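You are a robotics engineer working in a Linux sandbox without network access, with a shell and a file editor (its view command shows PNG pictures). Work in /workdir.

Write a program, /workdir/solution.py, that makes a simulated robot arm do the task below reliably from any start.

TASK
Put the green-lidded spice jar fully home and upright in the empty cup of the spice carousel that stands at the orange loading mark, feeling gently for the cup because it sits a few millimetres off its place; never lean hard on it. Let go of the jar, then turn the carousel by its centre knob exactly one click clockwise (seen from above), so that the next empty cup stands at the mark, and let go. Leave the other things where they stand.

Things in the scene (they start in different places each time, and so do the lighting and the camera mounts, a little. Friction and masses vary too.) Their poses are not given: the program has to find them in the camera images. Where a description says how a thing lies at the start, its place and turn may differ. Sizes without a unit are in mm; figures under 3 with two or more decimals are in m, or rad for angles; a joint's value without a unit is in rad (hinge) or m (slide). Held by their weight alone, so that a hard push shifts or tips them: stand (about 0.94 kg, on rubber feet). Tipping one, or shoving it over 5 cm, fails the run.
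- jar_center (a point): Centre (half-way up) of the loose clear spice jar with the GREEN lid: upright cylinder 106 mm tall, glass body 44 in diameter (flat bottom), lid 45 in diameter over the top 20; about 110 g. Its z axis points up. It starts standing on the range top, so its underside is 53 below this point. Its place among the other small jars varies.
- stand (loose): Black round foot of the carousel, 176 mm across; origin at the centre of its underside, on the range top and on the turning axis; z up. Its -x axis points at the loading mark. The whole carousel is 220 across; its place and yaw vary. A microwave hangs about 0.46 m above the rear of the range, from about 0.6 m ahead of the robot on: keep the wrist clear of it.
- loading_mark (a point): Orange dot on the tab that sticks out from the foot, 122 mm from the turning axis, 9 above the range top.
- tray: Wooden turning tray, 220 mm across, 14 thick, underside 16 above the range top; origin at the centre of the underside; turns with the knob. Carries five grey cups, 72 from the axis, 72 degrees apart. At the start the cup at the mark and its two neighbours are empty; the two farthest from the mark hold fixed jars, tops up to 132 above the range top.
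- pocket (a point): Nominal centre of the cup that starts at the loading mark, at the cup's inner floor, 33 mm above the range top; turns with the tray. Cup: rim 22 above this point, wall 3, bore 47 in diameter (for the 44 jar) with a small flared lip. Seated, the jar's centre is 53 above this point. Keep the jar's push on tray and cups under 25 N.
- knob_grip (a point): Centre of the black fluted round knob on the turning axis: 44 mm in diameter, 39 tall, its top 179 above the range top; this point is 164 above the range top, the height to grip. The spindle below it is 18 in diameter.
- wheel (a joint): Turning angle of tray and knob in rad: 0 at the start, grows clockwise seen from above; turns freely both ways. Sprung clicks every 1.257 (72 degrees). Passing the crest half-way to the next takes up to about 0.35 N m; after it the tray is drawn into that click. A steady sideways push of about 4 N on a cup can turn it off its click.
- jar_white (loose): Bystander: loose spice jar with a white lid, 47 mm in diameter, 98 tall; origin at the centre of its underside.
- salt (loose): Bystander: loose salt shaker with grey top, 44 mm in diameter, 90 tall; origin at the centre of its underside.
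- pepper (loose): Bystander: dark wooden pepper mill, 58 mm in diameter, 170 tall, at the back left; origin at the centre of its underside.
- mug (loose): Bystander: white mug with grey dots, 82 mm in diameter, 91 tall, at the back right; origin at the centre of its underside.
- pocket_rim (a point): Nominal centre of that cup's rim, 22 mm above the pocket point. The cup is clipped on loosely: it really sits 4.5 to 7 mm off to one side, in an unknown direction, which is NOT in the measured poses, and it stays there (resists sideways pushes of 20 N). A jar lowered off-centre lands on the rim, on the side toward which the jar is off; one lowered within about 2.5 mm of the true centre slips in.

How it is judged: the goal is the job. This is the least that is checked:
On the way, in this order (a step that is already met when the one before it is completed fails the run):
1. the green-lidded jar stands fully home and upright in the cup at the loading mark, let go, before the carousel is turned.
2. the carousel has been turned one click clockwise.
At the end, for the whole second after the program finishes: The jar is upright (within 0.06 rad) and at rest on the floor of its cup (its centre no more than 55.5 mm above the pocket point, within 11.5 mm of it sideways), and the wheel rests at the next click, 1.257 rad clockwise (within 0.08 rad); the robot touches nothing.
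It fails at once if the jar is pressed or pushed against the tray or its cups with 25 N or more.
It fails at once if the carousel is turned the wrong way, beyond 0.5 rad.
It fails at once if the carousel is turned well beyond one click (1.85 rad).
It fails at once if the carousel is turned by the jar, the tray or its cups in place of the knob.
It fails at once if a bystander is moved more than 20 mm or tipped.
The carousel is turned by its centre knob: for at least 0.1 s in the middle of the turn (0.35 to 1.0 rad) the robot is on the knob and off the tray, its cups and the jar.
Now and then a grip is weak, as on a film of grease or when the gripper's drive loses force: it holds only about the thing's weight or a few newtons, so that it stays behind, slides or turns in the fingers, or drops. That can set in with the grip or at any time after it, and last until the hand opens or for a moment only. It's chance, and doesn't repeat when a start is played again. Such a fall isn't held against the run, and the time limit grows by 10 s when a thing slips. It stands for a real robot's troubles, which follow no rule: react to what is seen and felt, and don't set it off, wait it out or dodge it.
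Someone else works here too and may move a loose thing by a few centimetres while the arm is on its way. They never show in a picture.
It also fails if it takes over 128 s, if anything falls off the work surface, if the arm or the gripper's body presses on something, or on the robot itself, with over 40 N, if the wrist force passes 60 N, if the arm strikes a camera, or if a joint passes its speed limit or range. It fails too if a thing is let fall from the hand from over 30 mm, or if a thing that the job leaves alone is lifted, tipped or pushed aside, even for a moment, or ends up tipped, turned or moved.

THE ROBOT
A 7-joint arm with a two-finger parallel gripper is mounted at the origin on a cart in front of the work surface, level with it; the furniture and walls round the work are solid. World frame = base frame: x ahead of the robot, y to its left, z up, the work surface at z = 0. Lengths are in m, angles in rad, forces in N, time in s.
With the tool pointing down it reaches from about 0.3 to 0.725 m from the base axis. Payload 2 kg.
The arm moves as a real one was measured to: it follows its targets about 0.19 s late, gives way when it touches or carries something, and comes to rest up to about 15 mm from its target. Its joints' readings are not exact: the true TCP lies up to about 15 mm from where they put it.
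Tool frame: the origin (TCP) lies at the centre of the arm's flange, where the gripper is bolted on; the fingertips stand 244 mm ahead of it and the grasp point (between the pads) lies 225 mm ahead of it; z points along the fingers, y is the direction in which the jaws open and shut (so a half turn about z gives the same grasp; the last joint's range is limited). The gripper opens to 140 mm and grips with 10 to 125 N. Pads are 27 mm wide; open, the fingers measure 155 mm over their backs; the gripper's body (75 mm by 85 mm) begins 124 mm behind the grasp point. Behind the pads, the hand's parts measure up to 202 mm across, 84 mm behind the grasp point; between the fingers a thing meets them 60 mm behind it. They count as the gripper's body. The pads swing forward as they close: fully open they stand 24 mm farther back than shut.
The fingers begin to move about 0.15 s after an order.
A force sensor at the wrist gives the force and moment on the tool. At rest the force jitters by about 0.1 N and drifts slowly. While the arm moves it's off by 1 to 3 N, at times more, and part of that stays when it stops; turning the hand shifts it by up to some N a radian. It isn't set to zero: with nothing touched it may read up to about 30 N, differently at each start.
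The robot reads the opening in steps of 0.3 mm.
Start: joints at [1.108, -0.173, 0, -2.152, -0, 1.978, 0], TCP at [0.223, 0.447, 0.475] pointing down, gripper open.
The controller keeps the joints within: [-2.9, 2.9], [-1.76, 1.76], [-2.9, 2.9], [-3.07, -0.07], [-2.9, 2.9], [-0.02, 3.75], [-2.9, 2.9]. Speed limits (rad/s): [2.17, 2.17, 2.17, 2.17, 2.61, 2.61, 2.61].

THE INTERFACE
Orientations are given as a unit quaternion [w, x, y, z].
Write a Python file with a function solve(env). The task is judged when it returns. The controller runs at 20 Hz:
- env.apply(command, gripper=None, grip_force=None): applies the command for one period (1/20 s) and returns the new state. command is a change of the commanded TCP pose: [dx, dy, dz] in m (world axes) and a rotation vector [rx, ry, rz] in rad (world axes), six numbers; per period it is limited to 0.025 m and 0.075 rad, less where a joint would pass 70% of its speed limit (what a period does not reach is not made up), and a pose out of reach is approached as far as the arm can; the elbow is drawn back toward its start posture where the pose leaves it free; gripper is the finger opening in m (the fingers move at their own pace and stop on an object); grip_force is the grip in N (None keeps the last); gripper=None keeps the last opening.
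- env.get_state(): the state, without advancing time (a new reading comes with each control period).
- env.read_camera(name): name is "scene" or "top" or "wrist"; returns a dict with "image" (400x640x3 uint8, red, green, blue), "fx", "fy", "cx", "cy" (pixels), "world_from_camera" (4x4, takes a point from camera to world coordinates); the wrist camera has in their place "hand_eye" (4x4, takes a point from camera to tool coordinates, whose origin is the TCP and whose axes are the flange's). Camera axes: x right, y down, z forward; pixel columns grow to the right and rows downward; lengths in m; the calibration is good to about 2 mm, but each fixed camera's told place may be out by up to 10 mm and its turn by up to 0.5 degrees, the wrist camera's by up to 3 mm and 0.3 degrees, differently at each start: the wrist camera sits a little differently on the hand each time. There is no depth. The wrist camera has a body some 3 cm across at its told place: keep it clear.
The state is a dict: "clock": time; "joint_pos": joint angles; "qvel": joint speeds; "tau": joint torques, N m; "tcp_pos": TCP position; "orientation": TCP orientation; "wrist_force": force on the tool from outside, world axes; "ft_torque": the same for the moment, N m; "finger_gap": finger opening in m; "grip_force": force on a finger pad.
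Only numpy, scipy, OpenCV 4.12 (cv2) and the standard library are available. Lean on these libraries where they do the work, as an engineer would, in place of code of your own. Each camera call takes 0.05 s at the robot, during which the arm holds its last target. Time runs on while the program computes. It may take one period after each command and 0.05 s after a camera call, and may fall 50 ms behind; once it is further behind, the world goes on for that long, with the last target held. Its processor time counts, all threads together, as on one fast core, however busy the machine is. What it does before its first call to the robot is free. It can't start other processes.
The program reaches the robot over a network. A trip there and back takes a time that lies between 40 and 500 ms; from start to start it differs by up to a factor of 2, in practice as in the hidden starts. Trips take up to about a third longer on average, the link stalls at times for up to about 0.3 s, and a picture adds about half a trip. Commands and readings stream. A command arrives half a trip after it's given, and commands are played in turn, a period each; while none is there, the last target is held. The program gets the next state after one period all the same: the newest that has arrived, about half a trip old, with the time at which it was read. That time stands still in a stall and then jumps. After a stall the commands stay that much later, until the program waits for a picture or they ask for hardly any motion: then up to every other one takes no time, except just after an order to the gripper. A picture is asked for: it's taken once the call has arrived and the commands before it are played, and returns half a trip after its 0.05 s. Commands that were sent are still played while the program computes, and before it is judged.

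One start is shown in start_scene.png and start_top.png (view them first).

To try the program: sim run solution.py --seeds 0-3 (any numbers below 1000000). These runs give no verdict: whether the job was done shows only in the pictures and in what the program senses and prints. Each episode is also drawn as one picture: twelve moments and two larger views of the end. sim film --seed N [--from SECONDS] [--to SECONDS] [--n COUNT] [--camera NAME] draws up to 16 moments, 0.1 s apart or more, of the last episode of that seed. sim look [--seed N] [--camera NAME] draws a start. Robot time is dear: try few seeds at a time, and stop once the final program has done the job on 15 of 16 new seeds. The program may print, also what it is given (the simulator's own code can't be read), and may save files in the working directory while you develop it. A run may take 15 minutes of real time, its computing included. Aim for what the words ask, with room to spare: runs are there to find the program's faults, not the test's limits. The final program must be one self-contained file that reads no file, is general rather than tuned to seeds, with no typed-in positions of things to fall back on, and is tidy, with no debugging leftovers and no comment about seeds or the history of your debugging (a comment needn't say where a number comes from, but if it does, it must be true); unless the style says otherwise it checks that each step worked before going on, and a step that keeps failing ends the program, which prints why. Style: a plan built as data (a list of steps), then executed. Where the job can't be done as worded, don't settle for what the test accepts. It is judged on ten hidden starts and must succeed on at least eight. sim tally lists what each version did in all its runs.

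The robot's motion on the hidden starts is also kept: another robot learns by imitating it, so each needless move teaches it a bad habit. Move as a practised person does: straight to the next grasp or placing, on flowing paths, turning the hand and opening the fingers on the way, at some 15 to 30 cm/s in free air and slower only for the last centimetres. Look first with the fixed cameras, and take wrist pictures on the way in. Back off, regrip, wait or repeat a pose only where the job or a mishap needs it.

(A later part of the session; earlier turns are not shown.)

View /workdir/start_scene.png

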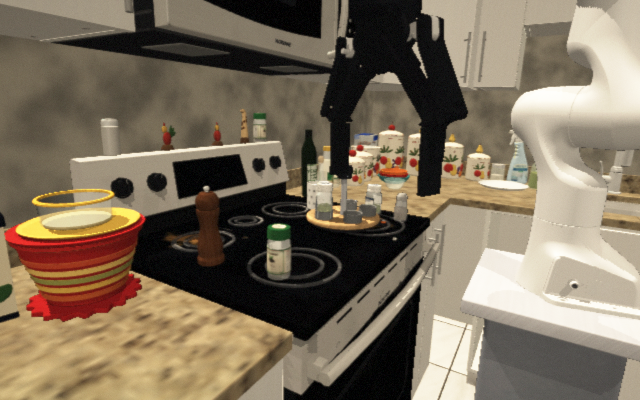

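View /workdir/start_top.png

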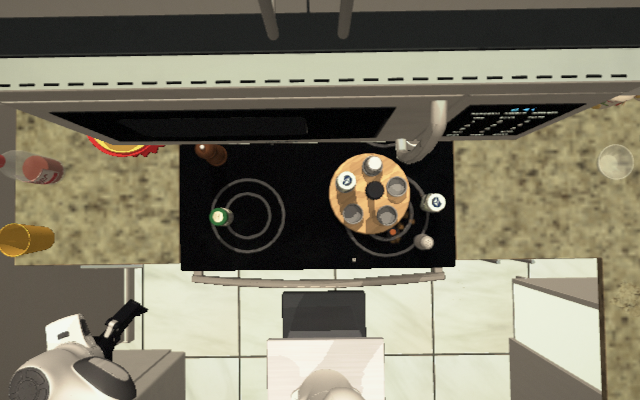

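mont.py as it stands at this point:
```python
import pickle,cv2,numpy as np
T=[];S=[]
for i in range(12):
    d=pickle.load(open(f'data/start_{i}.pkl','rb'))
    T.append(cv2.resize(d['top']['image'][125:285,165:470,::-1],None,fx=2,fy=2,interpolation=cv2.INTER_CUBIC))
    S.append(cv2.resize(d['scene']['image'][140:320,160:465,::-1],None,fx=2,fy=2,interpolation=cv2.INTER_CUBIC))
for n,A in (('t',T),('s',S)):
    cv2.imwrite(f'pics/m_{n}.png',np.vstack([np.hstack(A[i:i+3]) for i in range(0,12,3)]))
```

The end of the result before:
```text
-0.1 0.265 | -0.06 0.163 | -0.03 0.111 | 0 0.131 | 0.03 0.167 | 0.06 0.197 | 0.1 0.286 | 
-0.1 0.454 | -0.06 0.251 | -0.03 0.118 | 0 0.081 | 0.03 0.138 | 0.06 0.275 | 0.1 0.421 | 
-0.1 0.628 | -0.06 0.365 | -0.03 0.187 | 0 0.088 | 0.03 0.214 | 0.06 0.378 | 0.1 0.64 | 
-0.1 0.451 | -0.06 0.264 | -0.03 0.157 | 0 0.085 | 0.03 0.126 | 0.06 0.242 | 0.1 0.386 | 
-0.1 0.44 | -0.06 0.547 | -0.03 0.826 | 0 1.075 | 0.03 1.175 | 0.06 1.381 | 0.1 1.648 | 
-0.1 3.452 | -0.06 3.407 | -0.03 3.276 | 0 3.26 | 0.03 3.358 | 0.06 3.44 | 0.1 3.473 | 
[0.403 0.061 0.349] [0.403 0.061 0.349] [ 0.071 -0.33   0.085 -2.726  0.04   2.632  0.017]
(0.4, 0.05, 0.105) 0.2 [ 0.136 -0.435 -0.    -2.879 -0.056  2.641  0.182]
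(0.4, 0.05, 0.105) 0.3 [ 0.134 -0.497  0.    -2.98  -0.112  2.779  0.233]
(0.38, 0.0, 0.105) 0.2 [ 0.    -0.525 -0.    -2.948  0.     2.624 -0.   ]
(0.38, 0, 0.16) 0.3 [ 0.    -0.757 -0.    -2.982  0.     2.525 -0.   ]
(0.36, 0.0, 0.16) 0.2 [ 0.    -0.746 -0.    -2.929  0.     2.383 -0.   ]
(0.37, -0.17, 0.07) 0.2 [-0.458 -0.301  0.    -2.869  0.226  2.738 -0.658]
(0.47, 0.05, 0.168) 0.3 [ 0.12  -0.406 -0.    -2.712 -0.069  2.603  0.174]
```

```bash
cd /workdir; cat > solution.py <<'E'
"""Put the green-lidded jar in the carousel's cup at the mark, then turn the carousel one click.

The job is the list PLAN at the end of the file. Each step checks its own result; a step that
fails names the step to go on from, and one that keeps failing ends the program.

A hand pose is [x, y, z, yaw, lean]: the grasp point, the heading of the hand, and how far the
wrist leans back from that heading (which keeps it clear of the microwave).
"""
from collections import Counter, deque, namedtuple

import cv2
import numpy as np
from scipy.ndimage import gaussian_filter1d, map_coordinates, maximum_filter1d
from scipy.optimize import least_squares
from scipy.spatial.transform import Rotation

PERIOD = 0.05
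UP = np.array([0.0, 0.0, 1.0])

# The robot
GRASP_POINT = np.array([0.0, 0.0, 0.225])  # in the tool frame
ARM_LAG = 0.19
OPEN, SHUT = 0.080, 0.025
GRIP_FORCE = 40.0
FAST, NEAR, CREEP = 0.28, 0.13, 0.025  # m/s: free air, beside things, feeling
TURN_RATE = 0.9
BUMP_FORCE = 10.0
TOUCH_FORCE = 2.5
MAX_LEAD = 0.012  # how far the target may run ahead of the hand when feeling; bounds the push

# The things
JAR_RADIUS, JAR_HEIGHT, LID_HEIGHT = 0.0225, 0.106, 0.020
JAR_GRIP = 0.072  # height of the grasp point above the jar's base
TRAY_RADIUS, TRAY_TOP = 0.110, 0.030
CUP_ORBIT, CUP_FLOOR, CUP_DEPTH = 0.072, 0.033, 0.022
MARK_ORBIT, MARK_HEIGHT = 0.122, 0.009
KNOB_RADIUS, KNOB_TOP, KNOB_GRIP = 0.022, 0.179, 0.167
CLICK = 2 * np.pi / 5
RANGE_TOP = np.array([[0.30, -0.42], [0.72, 0.42]])  # corners of the area that is searched


class StepFailed(Exception):
    """A step did not work. `resume` names the step to go on from (None: the same one)."""

    def __init__(self, why, resume=None):
        super().__init__(why)
        self.resume = resume


def heading(angle):
    return np.array([np.cos(angle), np.sin(angle), 0.0])


def bearing(vector):
    return np.arctan2(vector[1], vector[0])


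def wrap(angle):
    return (angle + np.pi) % (2 * np.pi) - np.pi


def flat(vector):
    """Horizontal length."""
    return np.hypot(vector[0], vector[1])


# ---------------------------------------------------------------------------------- seeing

COMPASS = np.array([heading(a) for a in np.linspace(0, 2 * np.pi, 72, endpoint=False)])


def lathe(*rings):
    """Points on a round solid, given as (height, radius) rings."""
    return np.concatenate([COMPASS * radius + UP * height for height, radius in rings])


LID_SHAPE = lathe((JAR_HEIGHT - LID_HEIGHT, JAR_RADIUS), (JAR_HEIGHT, JAR_RADIUS))
JAR_SHAPE = lathe((0.0, JAR_RADIUS), (JAR_HEIGHT, JAR_RADIUS))
TRAY_SHAPE = lathe((0.016, TRAY_RADIUS), (TRAY_TOP, TRAY_RADIUS))
CUP_SHAPE = lathe((TRAY_TOP - CUP_FLOOR, 0.025), (CUP_DEPTH, 0.027))

# centre: on the turning axis, level with the range top; yaw: heading from the mark to the axis
Carousel = namedtuple("Carousel", "centre yaw")


class View:
    """A picture and the place of the camera that took it."""

    def __init__(self, picture, world_from_camera):
        self.image = picture["image"]
        self.focal = np.array([picture["fx"], picture["fy"]])
        self.middle = np.array([picture["cx"], picture["cy"]])
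        self.turn, self.eye = world_from_camera[:3, :3], world_from_camera[:3, 3]
        red, green, blue = cv2.split(self.image.astype(np.float32))
        self.warmth = red - blue  # wood and orange, in light and in shadow
        self.greenness = green - (red + blue) / 2
        self.hsv = cv2.cvtColor(self.image, cv2.COLOR_RGB2HSV)

    def project(self, points):
        seen = (points - self.eye) @ self.turn
        return seen[..., :2] / seen[..., 2:] * self.focal + self.middle

    def at_height(self, pixel, z):
        ray = self.turn @ np.append((pixel - self.middle) / self.focal, 1.0)
        return self.eye + ray * (z - self.eye[2]) / ray[2]

    def colour(self, low, high):
        return cv2.inRange(self.hsv, low, high) // 255

    def plan(self, feature, corners, z, step):
        """`feature` resampled on a level grid at height z, and the grid's points."""
        x, y = np.meshgrid(*(np.arange(a, b, step) for a, b in np.transpose(corners)))
        points = np.dstack([x, y, np.full_like(x, z)])
        pixels = self.project(points).astype(np.float32)
        return cv2.remap(feature.astype(np.float32), pixels, None, cv2.INTER_LINEAR), points

    def outline(self, points):
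        return cv2.convexHull(self.project(points).astype(np.float32))


def ring_mean(plan, inner, outer, step):
    """Mean of `plan` over a ring about each of its points."""
    ticks = np.arange(-int(outer / step), int(outer / step) + 1) * step
    radius = np.hypot(*np.meshgrid(ticks, ticks))
    kernel = ((radius >= inner) & (radius <= outer)).astype(np.float32)
    return cv2.filter2D(plan, -1, kernel / kernel.sum(), borderType=cv2.BORDER_CONSTANT)


def peak(score, points):
    best = np.unravel_index(score.argmax(), score.shape)
    return points[best], score[best]


def fit_outline(view, feature, shape, guess, search, contrast, free=3):
    """Shift `shape` until its outline lies where `feature` falls off outward.

    The first `free` coordinates of `guess` are fitted; the outline may be `search` pixels off
    at first. Returns the place and the share of the outline that lies on an edge.
    """
    normals = COMPASS[:, :2]
    place = np.array(guess, float)

    def support(values):
        pixels = view.project(shape + np.append(values, place[free:]))
        return pixels[(pixels @ normals.T).argmax(axis=0)]

    def slopes(origins, reach):
        ticks = np.arange(-reach - 2, reach + 2.1, 0.25)
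        rays = origins[:, None] + normals[:, None] * ticks[:, None]
        profiles = map_coordinates(feature, [rays[..., 1], rays[..., 0]], order=1, cval=np.nan)
        return np.nan_to_num(-4 * gaussian_filter1d(profiles, 3, order=1))[:, 8:-8], ticks[8:-8]

    origins = support(place[:free])
    slope, _ = slopes(origins, search)
    votes = maximum_filter1d(np.clip(slope, 0, 2 * contrast), 7)
    shifts = np.mgrid[-search:search + 1, -search:search + 1].reshape(2, -1).T
    shifts = shifts[np.hypot(*shifts.T) <= search]
    bins = np.rint(4 * (shifts @ normals.T + search)).astype(int)
    origins = origins + shifts[votes[np.arange(len(normals)), bins].sum(axis=1).argmax()]

    for reach in (4, 2):
        slope, ticks = slopes(origins, reach)
        best = slope.argmax(axis=1)
        found = (slope.max(axis=1) > contrast) & (best > 0) & (best < len(ticks) - 1)
        if found.sum() < 10:
            return place, 0.0
        edges = (origins * normals).sum(axis=1) + ticks[best]
        fit = least_squares(lambda v: (edges - (support(v) * normals).sum(axis=1))[found],
                            place[:free], loss="soft_l1" if reach > 2 else "cauchy",
                            f_scale=0.5, x_scale=1e-3, ftol=1e-4, max_nfev=25)
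        place[:free] = fit.x
        origins = support(fit.x)
    return place, np.sum(np.abs(fit.fun) < 1.0) / len(normals)


def green_patch(view, near=None, within=None):
    """Outline, in pixels, of the largest patch of the lid's green over the range or near a point."""
    mask = cv2.morphologyEx(view.colour((48, 80, 25), (85, 255, 255)), cv2.MORPH_OPEN,
                            np.ones((2, 2), np.uint8))
    contours, _ = cv2.findContours(mask, cv2.RETR_EXTERNAL, cv2.CHAIN_APPROX_NONE)
    for hull in sorted(map(cv2.convexHull, contours), key=cv2.contourArea, reverse=True)[:6]:
        if cv2.contourArea(hull) < 30:
            break
        spot = view.at_height(centroid(hull), 0.06 if near is None else near[2])
        if near is None:
            if np.all((spot[:2] > RANGE_TOP[0]) & (spot[:2] < RANGE_TOP[1])):
                return hull
        elif flat(spot - near) < within:
            return hull
    return None


def centroid(outline):
    moments = cv2.moments(outline)
    return np.array([moments["m10"], moments["m01"]]) / moments["m00"]


def see_jar(view, guess, within, axis=UP):
    """Centre of the jar's base, from the outline of its lid in a wrist picture; or None."""
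    lid_offset = axis * (JAR_HEIGHT - LID_HEIGHT / 2)
    patch = green_patch(view, guess + lid_offset, within)
    if patch is None:
        return None
    shape = Rotation.align_vectors([axis], [UP])[0].apply(LID_SHAPE) - lid_offset
    lid = view.at_height(centroid(patch), (guess + lid_offset)[2])
    scale = np.sqrt(cv2.contourArea(view.outline(shape + lid)) / cv2.contourArea(patch))
    fits = [fit_outline(view, view.greenness, shape, start, 8, 2.5)
            for start in (lid, view.eye + (lid - view.eye) * scale)]
    lid, share = max(fits, key=lambda fit: fit[1])
    return lid - lid_offset if share > 0.45 else None


def see_carousel(view, known=None):
    """The carousel: anywhere on the range, or measured closely near where it is `known` to be."""
    step = 0.003
    if known is None:
        floor, corners = 0.0, RANGE_TOP
    else:
        floor, corners = known.centre[2], known.centre[:2] + np.array([[-0.19], [0.19]])
    wood, points = view.plan(np.clip(view.warmth / 60, 0, 1), corners, floor + TRAY_TOP, step)
    score = ring_mean(wood, 0.097, 0.108, step) - ring_mean(wood, 0.113, 0.124, step)
    if known is not None:
        score[np.linalg.norm(points[..., :2] - known.centre[:2], axis=2) > 0.07] = 0
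    centre, strength = peak(score, points)
    centre, share = fit_outline(view, view.warmth, TRAY_SHAPE, centre - UP * TRAY_TOP, 8, 6.0,
                                free=2 if known is None else 3)
    if strength < 0.15 or share < 0.3:
        return None

    step = 0.0015
    orange, points = view.plan(view.warmth, centre[:2] + np.array([[-0.145], [0.145]]),
                               centre[2] + MARK_HEIGHT, step)
    score = ring_mean(orange, 0.0, 0.007, step) - ring_mean(orange, 0.011, 0.015, step)
    spokes = centre - points
    score[np.abs(np.hypot(spokes[..., 0], spokes[..., 1]) - MARK_ORBIT) > 0.007] = 0
    if known is not None:
        score[spokes @ heading(known.yaw) < MARK_ORBIT * np.cos(0.45)] = 0
    mark, strength = peak(score, points)
    if strength > 45:
        return Carousel(centre, bearing(centre - mark))
    return None if known is None else Carousel(centre, known.yaw)


def cup_place(carousel, clicks=0):
    """Nominal centre of the floor of the cup that stands so many clicks clockwise of the mark."""
    return carousel.centre - CUP_ORBIT * heading(carousel.yaw - clicks * CLICK) + UP * CUP_FLOOR


def see_cup(view, carousel, hidden_by):
    """True centre of the floor of the cup at the mark, leaving out what a solid hides; or None."""
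    hidden = np.zeros(view.warmth.shape, np.uint8)
    cv2.fillConvexPoly(hidden, np.rint(view.outline(hidden_by)).astype(np.int32), 1)
    greyness = np.where(hidden, np.nan, -view.warmth)
    cup, share = fit_outline(view, greyness, CUP_SHAPE, cup_place(carousel), 12, 6.0, free=2)
    return cup if share > 0.25 and flat(cup - cup_place(carousel)) < 0.012 else None


def see_bystanders(view, carousel, jar):
    """The other loose things in the top picture, as rows of (x, y, radius, top)."""
    step = 0.003
    kinds = [(view.colour((0, 0, 110), (180, 70, 255)), 0.024, 0.098),  # white or grey tops
             (view.colour((0, 110, 35), (11, 255, 150)), 0.032, 0.170)]  # dark wood
    things = []
    for mask, radius, top in kinds:
        plan, points = view.plan(mask, RANGE_TOP, 0.09, step)
        filled = ring_mean(plan, 0.0, 0.020, step) - ring_mean(plan, 0.034, 0.044, step)
        for spot in cv2.connectedComponentsWithStats((filled > 0.4).astype(np.uint8))[3][1:]:
            place = points[int(round(spot[1])), int(round(spot[0]))]
            if flat(place - carousel.centre) > TRAY_RADIUS + 0.01 and flat(place - jar) > 0.035:
                things.append((*place[:2], radius, top))
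    return things


# ---------------------------------------------------------------------------------- moving

def hand_turn(pose):
    return Rotation.from_euler("ZYX", [pose[3], -pose[4], np.pi])


def lean_for(place):
    """Enough lean to keep the wrist in front of the microwave and its handle."""
    return np.clip((place[0] - 0.44) / 0.42, 0.18, 0.30)


def smooth_path(start, legs, blend):
    """One pose per period along straight legs of (pose, speed), blended into one flowing move."""
    knots = np.array([start] + [pose for pose, _ in legs])
    steps = np.diff(knots, axis=0)
    durations = np.maximum(np.linalg.norm(steps[:, :3], axis=1) / [speed for _, speed in legs],
                           np.linalg.norm(steps[:, 3:], axis=1) / TURN_RATE)
    times = np.append(0.0, np.cumsum(durations + 1e-6))
    window = np.hanning(round(blend / PERIOD) + 2)[1:-1]
    ticks = np.arange(2 - len(window), times[-1] / PERIOD + len(window)) * PERIOD
    return np.column_stack([np.convolve(np.interp(ticks, times, column), window / window.sum(),
                                        "valid") for column in knots.T])


def clearance(poses, parts, obstacles):
    """Least gap between upright cylinders (side offset, radius, underside) on the hand and
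    upright cylinders (x, y, radius, top) on the range."""
    poses, obstacles = np.atleast_2d(poses), np.array(obstacles)
    sideways = np.column_stack([-np.sin(poses[:, 3]), np.cos(poses[:, 3])])
    gaps = []
    for offset, radius, underside in parts:
        apart = np.linalg.norm((poses[:, :2] + offset * sideways)[:, None] - obstacles[:, :2], axis=2)
        gaps.append(np.maximum(apart - radius - obstacles[:, 2],
                               poses[:, 2:3] + underside - obstacles[:, 3]).min())
    return min(gaps)


def finger_parts(gap):
    return [(side * (gap / 2 + out), radius, underside) for side in (-1, 1)
            for out, radius, underside in ((0.003, 0.014, -0.022), (0.025, 0.022, 0.025))]


class Arm:
    """Sends hand poses and keeps track of the readings, which arrive late."""

    def __init__(self, env):
        self.env = env
        self.state = env.get_state()
        self.pose = np.array([*self.point(), bearing(self.turn().apply([1, 0, 0])), 0.0])
        self.orders = {}
        self.trips = []
        self.sent = [self.pose]  # poses since the last picture
        self.synced = self.state["clock"]
        self.wrenches = deque([self.wrench()], maxlen=6)

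    def turn(self):
        return Rotation.from_quat(self.state["orientation"], scalar_first=True)

    def point(self):
        return self.state["tcp_pos"] + self.turn().apply(GRASP_POINT)

    def wrench(self):
        return np.append(self.state["wrist_force"], self.state["ft_torque"])

    def mean_wrench(self, periods=6):
        return np.mean(list(self.wrenches)[-periods:], axis=0)

    def slack(self):
        """What must be added to a place to bring the hand there; valid at rest."""
        return self.pose[:3] - self.point()

    def pending(self):
        """Motion that has been ordered but does not show in the reading yet."""
        shown = (self.state["clock"] - self.synced - np.median(self.trips) - ARM_LAG) / PERIOD
        about = np.clip(np.arange(-2, 3) + round(shown), 0, len(self.sent) - 1)
        return self.pose[:3] - np.mean([self.sent[i][:3] for i in about], axis=0)

    def holds(self):
        """Whether the fingers are stopped on something as wide as the jar or the knob."""
        return 0.038 < self.state["finger_gap"] < 0.052

    def fingers(self, opening):
        """Order an opening; it goes out with the next pose."""
        self.orders = {"gripper": opening, "grip_force": GRIP_FORCE}

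    def send(self, pose):
        old, new = hand_turn(self.pose), hand_turn(pose)
        shift = pose[:3] - new.apply(GRASP_POINT) - self.pose[:3] + old.apply(GRASP_POINT)
        self.state = self.env.apply(np.append(shift, (new * old.inv()).as_rotvec()), **self.orders)
        self.pose, self.orders = np.array(pose), {}
        self.sent.append(self.pose)
        self.wrenches.append(self.wrench())

    def hold(self, seconds):
        for _ in range(round(seconds / PERIOD)):
            self.send(self.pose)

    def shifted(self, shift):
        return self.pose + np.append(shift, [0.0, 0.0])

    def move(self, legs, blend=0.5, watch=None):
        """Follow the legs. Stops on a bump, or when `watch` raises StepFailed."""
        free = self.mean_wrench()[:3]
        for pose in smooth_path(self.pose, legs, blend):
            self.send(pose)
            if watch:
                watch()
            if np.linalg.norm(self.mean_wrench(3)[:3] - free) > BUMP_FORCE:
                back = np.append(self.point() + UP * 0.02, self.pose[3:])
                for retreat in smooth_path(self.pose, [(back, FAST)], 0.15):
                    self.send(retreat)
                self.hold(0.5)
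                raise StepFailed("the hand met something on its way", "find the jar")

    def look(self, camera="wrist", settle=0.2):
        self.hold(settle)
        asked = self.state["clock"]
        picture = self.env.read_camera(camera)
        self.state = self.env.get_state()
        self.trips.append((self.state["clock"] - asked - PERIOD) / 1.5)
        self.sent, self.synced = [self.pose], self.state["clock"]
        self.wrenches.extend([self.wrench()] * 2)
        if camera != "wrist":
            return View(picture, np.asarray(picture["world_from_camera"]))
        world_from_tool = np.eye(4)
        world_from_tool[:3, :3] = self.turn().as_matrix()
        world_from_tool[:3, 3] = self.state["tcp_pos"]
        return View(picture, world_from_tool @ picture["hand_eye"])


# ---------------------------------------------------------------------------------- the job

class Job:
    """What is known about the scene, and the steps that act on it."""

    def __init__(self, env):
        self.arm = Arm(env)
        self.carousel = None
        self.bystanders = []
        self.jar = None  # centre of the jar's base where it was last seen
        self.grip = None  # (base, axis) of the held jar, in tool axes from the grasp point
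        self.cup = None  # true centre of the floor of the cup that takes the jar
        self.felt = np.zeros(3)  # correction to the aim, from where the jar met the rim
        self.turned = 0.0

    # Geometry

    def obstacles(self):
        x, y, _ = self.carousel.centre
        fixed_jars = [(*cup_place(self.carousel, clicks)[:2], 0.024, 0.132) for clicks in (-2, 2)]
        return [*self.bystanders, *fixed_jars, (x, y, KNOB_RADIUS, KNOB_TOP),
                (x, y, 0.100, CUP_FLOOR + CUP_DEPTH)]

    def knob_yaw(self):
        """Heading to take the knob with: the turn then passes through straight ahead, and no
        finger stands over the jar."""
        return np.clip(self.carousel.yaw + 0.5, 0.25, 0.65)

    def cup_yaw(self, wanted):
        """The heading nearest to `wanted` that keeps the fingers away from the knob."""
        return np.clip(wanted, self.carousel.yaw - 0.35, self.carousel.yaw + 0.35)

    def grasp_yaw(self, wanted):
        """The heading nearest to `wanted` that leaves room for the fingers round the jar."""
        def cost(yaw):
            pose = [*self.jar[:2], JAR_GRIP, yaw, 0.0]
            room = clearance(pose, finger_parts(OPEN), self.obstacles())
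            return 0.01 * abs(yaw - wanted) - min(room, 0.03)
        return min([wanted, *np.linspace(-1.1, 1.1, 23)], key=cost)

    def held_jar(self):
        """Base and axis of the held jar, in the world."""
        base, axis = self.arm.turn().apply(self.grip)
        return self.arm.point() + base, axis

    def mind_the_jar(self):
        if not self.arm.holds():
            raise StepFailed("the jar slipped out of the fingers", "find the jar")
        self.jar = self.held_jar()[0]

    def sight_jar(self, view):
        """Measure anew how the jar sits in the fingers."""
        self.mind_the_jar()
        base, axis = self.held_jar()
        self.jar = see_jar(view, base, 0.05, axis)
        if self.jar is None:
            self.jar = base
            raise StepFailed("the jar's lid is not to be seen between the fingers")
        self.grip[0] = self.arm.turn().inv().apply(self.jar - self.arm.point())

    def sight_carousel(self, view):
        carousel = see_carousel(view, self.carousel)
        if carousel is None:
            raise StepFailed("the carousel is not to be seen")
        self.carousel = carousel

    def sight_cup(self):
        """Measure the held jar and the cup in one picture, so that the camera's errors cancel."""
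        view = self.arm.look()
        self.sight_jar(view)
        self.sight_carousel(view)
        cup = see_cup(view, self.carousel, JAR_SHAPE + self.jar)
        if cup is None:
            raise StepFailed("the cup is not to be seen")
        self.cup = cup

    def jar_is_home(self, jar, clicks=0):
        off = jar - cup_place(self.carousel, clicks)
        return flat(off) < 0.013 and abs(off[2]) < CUP_DEPTH / 2

    # Steps

    def survey(self):
        view = self.arm.look("top", settle=0.0)
        self.carousel = see_carousel(view)
        patch = green_patch(view)
        if self.carousel is None or patch is None:
            raise StepFailed("the carousel or the jar is not in the top picture")
        self.jar = view.at_height(centroid(patch), JAR_HEIGHT - 0.005) * [1, 1, 0]
        self.bystanders = see_bystanders(view, self.carousel, self.jar)

    def reach_jar(self):
        arm = self.arm
        yaw = self.grasp_yaw(self.cup_yaw(self.knob_yaw()))
        hover = np.array([*(self.jar + UP * (JAR_HEIGHT + 0.045)), yaw, lean_for(self.jar)])
        way = hover - arm.pose
        glide = hover - way * min(0.07 / max(flat(way), 1e-6), 1.0)
        glide[2] = max(hover[2], min(arm.pose[2], KNOB_TOP + 0.045))
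        arm.fingers(OPEN)
        arm.move([(glide, FAST), (hover, 0.8 * FAST)])
        jar = see_jar(arm.look(settle=0.15), self.jar, 0.10)
        if jar is None or abs(jar[2]) > 0.03:
            raise StepFailed("the jar does not stand where it was seen", "find the jar")
        self.jar = jar
        self.carousel.centre[2] = jar[2]

    def grasp_jar(self):
        arm = self.arm
        grasp = np.array([*(self.jar + UP * JAR_GRIP + arm.slack()),
                          self.grasp_yaw(arm.pose[3]), arm.pose[4]])
        above = grasp.copy()
        above[2] += JAR_HEIGHT + 0.030 - JAR_GRIP
        arm.move([(above, NEAR), (grasp, NEAR)], blend=0.35)
        arm.hold(0.1)
        arm.fingers(SHUT)
        jar = see_jar(arm.look(settle=0.4), self.jar, 0.05)
        if jar is None or not arm.holds() or flat(jar - arm.point()) > 0.009:
            raise StepFailed("the fingers did not close squarely on the jar", "find the jar")
        self.grip = arm.turn().inv().apply([jar - arm.point(), UP])
        self.felt = np.zeros(3)

    def carry_jar(self):
        """Lift the jar and bring it in beside the cup, where the camera sees both."""
        arm, (centre, yaw) = self.arm, self.carousel
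        start, floor = arm.pose, centre[2]
        side = np.sign((self.jar - centre) @ heading(yaw + np.pi / 2)) or 1.0

        def round_axis(angle, radius, base_height):
            place = centre - radius * heading(yaw - side * angle) + UP * (base_height + JAR_GRIP)
            return np.array([*place, self.cup_yaw(start[3]), start[4]])

        routes = []
        for height in (0.090, 0.125, 0.160):
            lifted = np.array([*start[:2], floor + height + JAR_GRIP, *start[3:]])
            for via in ([], [(0.9, 0.115)], [(1.2, 0.125)], [(1.5, 0.135)],
                        [(1.8, 0.145), (1.1, 0.125)]):
                poses = [lifted, *(round_axis(*point, height) for point in via),
                         round_axis(0.6, 0.100, min(height, 0.105))]
                routes.append([(pose, 0.9 * FAST) for pose in poses])
        parts = [*finger_parts(2 * JAR_RADIUS), (0.0, JAR_RADIUS, -JAR_GRIP)]

        def cost(legs):
            path = smooth_path(start, legs, 0.5) - [0, 0, floor, 0, 0]
            under_way = path[np.linalg.norm(path[:, :2] - start[:2], axis=1) > 0.005]
            return len(path) - 3000 * min(clearance(under_way, parts, self.obstacles()), 0.024)

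        arm.move(min(routes, key=cost), watch=self.mind_the_jar)

    def aim_jar(self):
        """Bring the jar to just above the cup."""
        self.sight_cup()
        above = self.arm.shifted(self.cup + self.felt + UP * (CUP_DEPTH + 0.014) - self.jar)
        midway = (above + self.arm.pose) / 2
        midway[2] = max(above[2], midway[2] + 0.005)
        self.arm.move([(midway, NEAR), (above, NEAR)], blend=0.35, watch=self.mind_the_jar)

    def seat_jar(self):
        """Lower the jar, steering it over the cup, until it is felt to stand on something."""
        arm = self.arm
        self.sight_cup()
        free, slack = arm.mean_wrench(), arm.slack()
        aligned, stopped = False, 0
        for tick in range(round(8.0 / PERIOD)):
            self.mind_the_jar()
            miss = self.cup + self.felt - self.jar
            height = -miss[2]
            push = arm.mean_wrench(3)[2] - free[2]
            stopped = stopped + 1 if push > TOUCH_FORCE else 0
            if height < -0.008 or stopped > (2 if height < CUP_DEPTH / 2 else 14):
                break
            step = np.zeros(3)
            if height > CUP_DEPTH and not stopped:
                step = np.clip(0.2 * (miss - arm.pending()), -0.002, 0.002)
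            aligned = aligned or flat(miss) < 0.0015 or tick * PERIOD > 1.5
            lowest = -0.010 if aligned else CUP_DEPTH + 0.005
            ahead = arm.point()[2] + slack[2] - arm.pose[2]
            step[2] = -np.clip(min(height - lowest, MAX_LEAD) - ahead, 0.0, CREEP * PERIOD)
            arm.send(arm.shifted(step))

        load = arm.mean_wrench() - free
        view = arm.look(settle=0.0)
        self.sight_jar(view)
        self.sight_carousel(view)
        if not self.jar_is_home(self.jar):
            self.lift_off_rim(load, slack)
            raise StepFailed("the jar landed on the rim")

    def lift_off_rim(self, load, slack):
        """Shift the aim away from the side on which the rim was felt, and take the weight off."""
        arm = self.arm
        if load[2] > TOUCH_FORCE:
            lever = self.jar - arm.state["tcp_pos"]
            moment = load[3:] - np.cross(lever, load[:3])
            contact = np.array([-moment[1], moment[0], 0.0]) / load[2]
            self.felt -= 0.0025 * contact / max(flat(contact), JAR_RADIUS)
        clear = np.append(arm.point() + slack + UP * 0.012, arm.pose[3:])
        arm.move([(clear, NEAR)], blend=0.25, watch=self.mind_the_jar)

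    def take_knob(self):
        """Let go, swing up from the jar and round the knob, and close on it."""
        arm, centre = self.arm, self.carousel.centre
        start = arm.pose
        end = np.array([*(centre + UP * KNOB_GRIP), self.knob_yaw(), lean_for(centre)])
        risen = np.array([*start[:2], max(start[2], end[2] + 0.012), *start[3:]])
        facing = np.array([*(end[:3] - 0.045 * heading(end[3]) + UP * 0.025), *end[3:]])
        if flat(start - end) < 0.045:
            facing = np.array([*risen[:3], *end[3:]])
        over = end + [0, 0, 0.016, 0, 0]
        arm.fingers(OPEN)
        arm.hold(0.2)
        arm.move([(risen, 0.7 * FAST), (facing, 0.7 * FAST), (over, NEAR), (end, NEAR / 2)],
                 blend=0.35)
        self.centre_on_knob()

    def centre_on_knob(self):
        arm = self.arm
        view = arm.look()
        self.sight_carousel(view)
        jar = see_jar(view, cup_place(self.carousel, self.turned / CLICK), 0.05)
        if jar is None or not self.jar_is_home(jar, self.turned / CLICK):
            raise StepFailed("the jar does not stand in its cup", "find the jar")
        if not self.turned:
            self.cup = jar
            self.cup_bearing = bearing(jar - self.carousel.centre) - self.carousel.yaw
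        miss = self.carousel.centre + UP * KNOB_GRIP - arm.point()
        if np.linalg.norm(miss) > 0.012:
            arm.move([(arm.shifted(miss), NEAR)], blend=0.25)
            miss = np.zeros(3)
        arm.fingers(SHUT)
        arm.move([(arm.shifted(miss), NEAR)], blend=0.25)
        for _ in range(round(2.0 / PERIOD)):
            if arm.holds():
                return
            arm.hold(PERIOD)
        raise StepFailed("the fingers did not close on the knob")

    def turn_knob(self):
        arm = self.arm
        turned = np.array([*(self.carousel.centre + UP * (KNOB_GRIP - 0.002)),
                           arm.pose[3] - (CLICK - self.turned) - 0.04, arm.pose[4]])
        arm.move([(turned, NEAR)])
        arm.hold(0.25)
        arm.fingers(OPEN)
        arm.hold(0.25)
        arm.move([(arm.shifted(UP * 0.03), NEAR),
                  (arm.shifted(UP * 0.055 - 0.025 * heading(arm.pose[3])), NEAR)], blend=0.35)

    def check_click(self):
        view = self.arm.look()
        self.sight_carousel(view)
        jar = see_jar(view, self.carousel.centre + UP * CUP_FLOOR, 0.12)
        if jar is None:
            raise StepFailed("the jar is not to be seen in the carousel")
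        angle = wrap(self.cup_bearing + self.carousel.yaw - bearing(jar - self.carousel.centre))
        if abs(angle - CLICK) > 0.08:
            self.turned = angle
            raise StepFailed(f"the carousel has turned {angle:.2f} rad", "take the knob")
        print(f"done: the jar is in its cup and the carousel has turned {angle:.2f} rad")

    def find_jar(self):
        arm = self.arm
        arm.fingers(OPEN)
        arm.hold(0.2)
        up = np.array([*arm.pose[:2], max(arm.pose[2], 0.22), *arm.pose[3:]])
        over = np.array([*self.jar[:2], 0.22, arm.pose[3], lean_for(self.jar)])
        arm.move([(up, FAST), (over, FAST)])
        view = arm.look()
        jar = see_jar(view, self.jar * [1, 1, 0], 0.3)
        if jar is None:
            raise StepFailed("no standing jar is to be seen")
        self.jar = jar
        self.carousel = see_carousel(view, self.carousel) or self.carousel
        return "take the knob" if self.jar_is_home(jar) else "reach for the jar"


Step = namedtuple("Step", "name action tries")

PLAN = [
    Step("survey the range", Job.survey, 3),
    Step("reach for the jar", Job.reach_jar, 4),
    Step("grasp the jar", Job.grasp_jar, 4),
    Step("carry the jar", Job.carry_jar, 4),
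    Step("aim at the cup", Job.aim_jar, 4),
    Step("seat the jar", Job.seat_jar, 8),
    Step("take the knob", Job.take_knob, 3),
    Step("turn the knob", Job.turn_knob, 3),
    Step("check the click", Job.check_click, 4),
]
RECOVERY = [
    Step("find the jar", Job.find_jar, 3),
]


def solve(env):
    job = Job(env)
    steps = {step.name: step for step in PLAN + RECOVERY}
    following = {step.name: after.name for step, after in zip(PLAN, PLAN[1:])}
    failures = Counter()
    name = PLAN[0].name
    while name:
        try:
            name = steps[name].action(job) or following.get(name)
        except StepFailed as failure:
            failures[name] += 1
            print(f"{job.arm.state['clock']:.1f} s, {name}: {failure}")
            if failures[name] >= steps[name].tries:
                print(f"giving up: '{name}' failed {failures[name]} times")
                return
            name = failure.resume or name
E
cat > wrap.txt <<'E'

# ---- development wrapper
import pickle as _pk, time as _tm, traceback as _tb
_solve=solve
_R={'log':[],'pics':[],'marks':[]}
class _Env:
    def __init__(s,e): s.e=e
    def get_state(s): return s.e.get_state()
    def apply(s,c,**k):
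        st=s.e.apply(c,**k); _R['log'].append((np.array(c),k,st)); return st
    def read_camera(s,n):
        d=s.e.read_camera(n); _R['pics'].append((n,len(_R['log']),s.e.get_state(),d)); return d
def _trace(st):
    def f(job):
        t=job.arm.state['clock']; _R['marks'].append((st.name,len(_R['log']),t)); _R['job']=job
        try: return st.action(job)
        finally:
            r=lambda v: None if v is None else np.round(np.array(v)*1e3,1)
            print(f"  [{t:.1f}-{job.arm.state['clock']:.1f}] {st.name}: jar",r(job.jar),'cup',r(job.cup),'car',job.carousel and (r(job.carousel.centre),round(job.carousel.yaw,2)),'pt',r(job.arm.point()),'grip',None if job.grip is None else r(job.grip[0]))
    return st._replace(action=f)
PLAN=[_trace(s) for s in PLAN]; RECOVERY=[_trace(s) for s in RECOVERY]
_sc=Job.sight_cup
def _sc2(s):
    _sc(s); print('    sight: cup',np.round(s.cup*1e3,1),'jar-cup',np.round((s.jar-s.cup)*1e3,1),'offset',np.round(flat(s.cup-cup_place(s.carousel))*1e3,1))
Job.sight_cup=_sc2
_send=Arm.send
def _send2(s,p):
    _send(s,p); _R.setdefault('poses',[]).append(np.array(p))
Arm.send=_send2
def solve(env):
    try: _solve(_Env(env))
    except Exception: _tb.print_exc(); print(_tb.format_exc())
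    j=_R.pop('job'); print('  trips',np.round(j.arm.trips,2),'by',np.round(j.bystanders,3).tolist())
    n=f'data/r_{_tm.time_ns()%10**13}.pkl'; _pk.dump(_R,open(n,'wb')); print('  ',n)
E
cat > t6.py <<'E'
from solution import *
import pickle,glob,time
np.set_printoptions(precision=3,suppress=True,linewidth=200)
for i in range(12):
    d=pickle.load(open(f'data/start_{i}.pkl','rb'))['top'];t=time.process_time()
    v=View(d,d['world_from_camera']);c=see_carousel(v);j=v.at_height(centroid(green_patch(v)),.1);b=see_bystanders(v,c,j)
    print(i,c.centre,round(c.yaw,2),j,np.round(b,3).tolist(),round(time.process_time()-t,3))
log,pics,top,(jar,c,yaw)=pickle.load(open(sorted(glob.glob('data/p2_*'))[-1],'rb'))
for k in range(12):
    s=pics[k][3];T=np.eye(4);R=Rotation.from_quat(s['orientation'],scalar_first=True);T[:3,:3]=R.as_matrix();T[:3,3]=s['tcp_pos'];t=time.process_time()
    v=View(pics[k][4],T@pics[k][4]['hand_eye']);g=T[:3,3]+R.apply(GRASP_POINT)
    ca=see_carousel(v,Carousel(np.r_[c,0],yaw));j=see_jar(v,g-UP*.072 if k else np.r_[jar,0],.1)
    print(k,ca and (ca.centre*1e3,ca.yaw),None if j is None else j*1e3,None if j is None or ca is None else see_cup(v,ca,JAR_SHAPE+j),round(time.process_time()-t,3))
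E
python3 t6.py
```

```text
0 [0.519 0.072 0.   ] -0.58 [0.52  0.278 0.1  ] [[0.333, -0.399, 0.024, 0.098], [0.351, -0.357, 0.024, 0.098], [0.327, 0.012, 0.024, 0.098], [0.675, -0.27, 0.024, 0.098], [0.543, -0.273, 0.024, 0.098], [0.405, -0.252, 0.024, 0.098], [0.339, 0.396, 0.024, 0.098]] 0.163
1 [ 0.496 -0.019  0.   ] 0.53 [ 0.528 -0.232  0.1  ] [[0.33, -0.396, 0.024, 0.098], [0.321, 0.045, 0.024, 0.098], [0.699, -0.303, 0.024, 0.098], [0.42, -0.264, 0.024, 0.098], [0.657, -0.201, 0.024, 0.098], [0.447, 0.363, 0.024, 0.098], [0.639, 0.282, 0.032, 0.17]] 0.11
2 [0.514 0.007 0.   ] -0.49 [ 0.553 -0.194  0.1  ] [[0.336, -0.399, 0.024, 0.098], [0.354, -0.36, 0.024, 0.098], [0.327, -0.06, 0.024, 0.098], [0.699, -0.276, 0.024, 0.098], [0.438, -0.225, 0.024, 0.098], [0.666, -0.201, 0.024, 0.098], [0.327, 0.291, 0.024, 0.098], [0.477, 0.336, 0.024, 0.098], [0.339, 0.396, 0.024, 0.098]] 0.129
3 [0.514 0.066 0.   ] 0.11 [ 0.438 -0.224  0.1  ] [[0.336, -0.396, 0.024, 0.098], [0.324, 0.015, 0.024, 0.098], [0.693, -0.309, 0.024, 0.098], [0.525, -0.303, 0.024, 0.098], [0.666, -0.216, 0.024, 0.098], [0.411, 0.327, 0.024, 0.098], [0.336, 0.393, 0.024, 0.098], [0.645, 0.252, 0.032, 0.17]] 0.116
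4 [0.484 0.128 0.   ] -0.52 [ 0.498 -0.238  0.1  ] [[0.321, -0.399, 0.024, 0.098], [0.642, -0.399, 0.024, 0.098], [0.642, -0.357, 0.024, 0.098], [0.33, 0.078, 0.024, 0.098], [0.696, -0.312, 0.024, 0.098], [0.369, -0.285, 0.024, 0.098], [0.654, -0.204, 0.024, 0.098], [0.432, 0.351, 0.024, 0.098], [0.573, 0.399, 0.024, 0.098]] 0.115
5 [0.52  0.093 0.   ] -0.26 [0.436 0.311 0.1  ] [[0.321, -0.399, 0.024, 0.098], [0.657, -0.399, 0.024, 0.098], [0.399, -0.402, 0.024, 0.098], [0.66, -0.366, 0.024, 0.098], [0.603, -0.357, 0.024, 0.098], [0.324, 0.036, 0.024, 0.098], [0.423, -0.309, 0.024, 0.098], [0.693, -0.303, 0.024, 0.098], [0.504, -0.261, 0.024, 0.098], [0.672, -0.21, 0.024, 0.098], [0.528, 0.396, 0.024, 0.098], [0.63, 0.246, 0.032, 0.17]] 0.12
6 [0.523 0.097 0.   ] -0.15 [ 0.393 -0.193  0.1  ] [[0.321, -0.399, 0.024, 0.098], [0.663, -0.384, 0.024, 0.098], [0.501, -0.402, 0.024, 0.098], [0.543, -0.363, 0.024, 0.098], [0.606, -0.366, 0.024, 0.098], [0.324, 0.045, 0.024, 0.098], [0.702, -0.294, 0.024, 0.098], [0.516, -0.279, 0.024, 0.098], [0.672, -0.21, 0.024, 0.098], [0.447, 0.294, 0.024, 0.098], [0.417, 0.393, 0.024, 0.098], [0.513, 0.399, 0.024, 0.098], [0.621, 0.396, 0.024, 0.098], [0.657, 0.285, 0.032, 0.17]] 0.115
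7 [0.5   0.141 0.   ] -0.33 [ 0.485 -0.236  0.1  ] [[0.324, -0.399, 0.024, 0.098], [0.663, -0.399, 0.024, 0.098], [0.516, -0.402, 0.024, 0.098], [0.438, -0.357, 0.024, 0.098], [0.456, -0.357, 0.024, 0.098], [0.549, -0.354, 0.024, 0.098], [0.579, -0.357, 0.024, 0.098], [0.66, -0.357, 0.024, 0.098], [0.702, -0.33, 0.024, 0.098], [0.327, 0.027, 0.024, 0.098], [0.552, -0.279, 0.024, 0.098], [0.669, -0.213, 0.024, 0.098], [0.405, 0.327, 0.024, 0.098], [0.336, 0.393, 0.024, 0.098], [0.438, 0.396, 0.024, 0.098], [0.516, 0.402, 0.024, 0.098], [0.624, 0.399, 0.024, 0.098]] 0.093
8 [0.507 0.133 0.   ] 0.35 [ 0.398 -0.246  0.1  ] [[0.321, -0.399, 0.024, 0.098], [0.663, -0.387, 0.024, 0.098], [0.399, -0.402, 0.024, 0.098], [0.504, -0.402, 0.024, 0.098], [0.324, 0.036, 0.024, 0.098], [0.696, -0.309, 0.024, 0.098], [0.48, -0.279, 0.024, 0.098], [0.675, -0.225, 0.024, 0.098], [0.429, 0.276, 0.024, 0.098], [0.531, 0.396, 0.024, 0.098], [0.639, 0.255, 0.032, 0.17]] 0.1
9 [0.559 0.007 0.   ] 0.33 [ 0.418 -0.176  0.1  ] [[0.324, -0.399, 0.024, 0.098], [0.675, -0.381, 0.024, 0.098], [0.519, -0.402, 0.024, 0.098], [0.543, -0.405, 0.024, 0.098], [0.492, -0.396, 0.024, 0.098], [0.411, -0.354, 0.024, 0.098], [0.6, -0.357, 0.024, 0.098], [0.615, -0.357, 0.024, 0.098], [0.552, -0.354, 0.024, 0.098], [0.327, -0.297, 0.024, 0.098], [0.444, -0.279, 0.024, 0.098], [0.639, -0.261, 0.024, 0.098], [0.327, 0.018, 0.024, 0.098], [0.69, -0.201, 0.024, 0.098], [0.444, 0.321, 0.024, 0.098], [0.333, 0.396, 0.024, 0.098], [0.444, 0.399, 0.024, 0.098], [0.525, 0.402, 0.024, 0.098], [0.633, 0.402, 0.024, 0.098], [0.675, 0.309, 0.032, 0.17]] 0.113
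10 [ 0.546 -0.056  0.   ] -0.42 [0.385 0.234 0.1  ] [[0.33, -0.399, 0.024, 0.098], [0.348, -0.354, 0.024, 0.098], [0.324, 0.051, 0.024, 0.098], [0.69, -0.297, 0.024, 0.098], [0.444, -0.27, 0.024, 0.098], [0.528, -0.258, 0.024, 0.098], [0.687, -0.201, 0.024, 0.098], [0.624, 0.27, 0.032, 0.17], [0.633, 0.288, 0.032, 0.17]] 0.117
11 [0.478 0.055 0.   ] -0.56 [ 0.399 -0.188  0.1  ] [[0.318, -0.003, 0.024, 0.098], [0.705, -0.3, 0.024, 0.098], [0.387, -0.288, 0.024, 0.098], [0.654, -0.216, 0.024, 0.098], [0.414, 0.252, 0.024, 0.098], [0.642, 0.261, 0.032, 0.17]] 0.125
0 (array([522.446,  68.411,  -2.952]), np.float64(0.12987702677200796)) [ 431.148 -199.57     3.712] [0.455 0.058 0.03 ] 0.136
1 None [ 429.353 -197.389    4.314] None 0.107
2 (array([519.494,  68.915,   0.165]), np.float64(0.12832322768579382)) [ 430.841 -199.737    3.96 ] [0.452 0.057 0.033] 0.137
3 (array([523.125,  65.677,   3.611]), np.float64(0.10321753349127902)) [ 436.602 -199.98   148.632] [0.455 0.058 0.037] 0.14
4 (array([525.287,  68.456,   3.702]), np.float64(0.09360321939283689)) [436.292  56.604 110.349] [0.458 0.061 0.037] 0.135
5 (array([524.066,  68.157,   2.934]), np.float64(0.09360321939283689)) [439.87   57.458  93.297] [0.457 0.061 0.036] 0.136
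6 (array([523.693,  69.471,   2.763]), np.float64(0.09360321939283689)) [452.206  65.38   65.134] [0.456 0.062 0.036] 0.139
7 (array([523.443,  70.087,   2.303]), np.float64(0.09360321939283689)) [455.658  64.495  43.774] [0.456 0.063 0.035] 0.136
8 (array([523.424,  69.557,   2.298]), np.float64(0.09360321939283689)) [459.69   60.597  62.73 ] [0.456 0.062 0.035] 0.139
9 (array([523.112,  69.73 ,   2.109]), np.float64(0.09360321939283689)) [461.359  60.487  59.836] [0.456 0.062 0.035] 0.149
10 (array([523.176,  70.002,   2.903]), np.float64(0.09360321939283689)) None None 0.072
11 (array([524.269,  68.02 ,   2.633]), np.float64(0.10572673669860434)) None None 0.066
```

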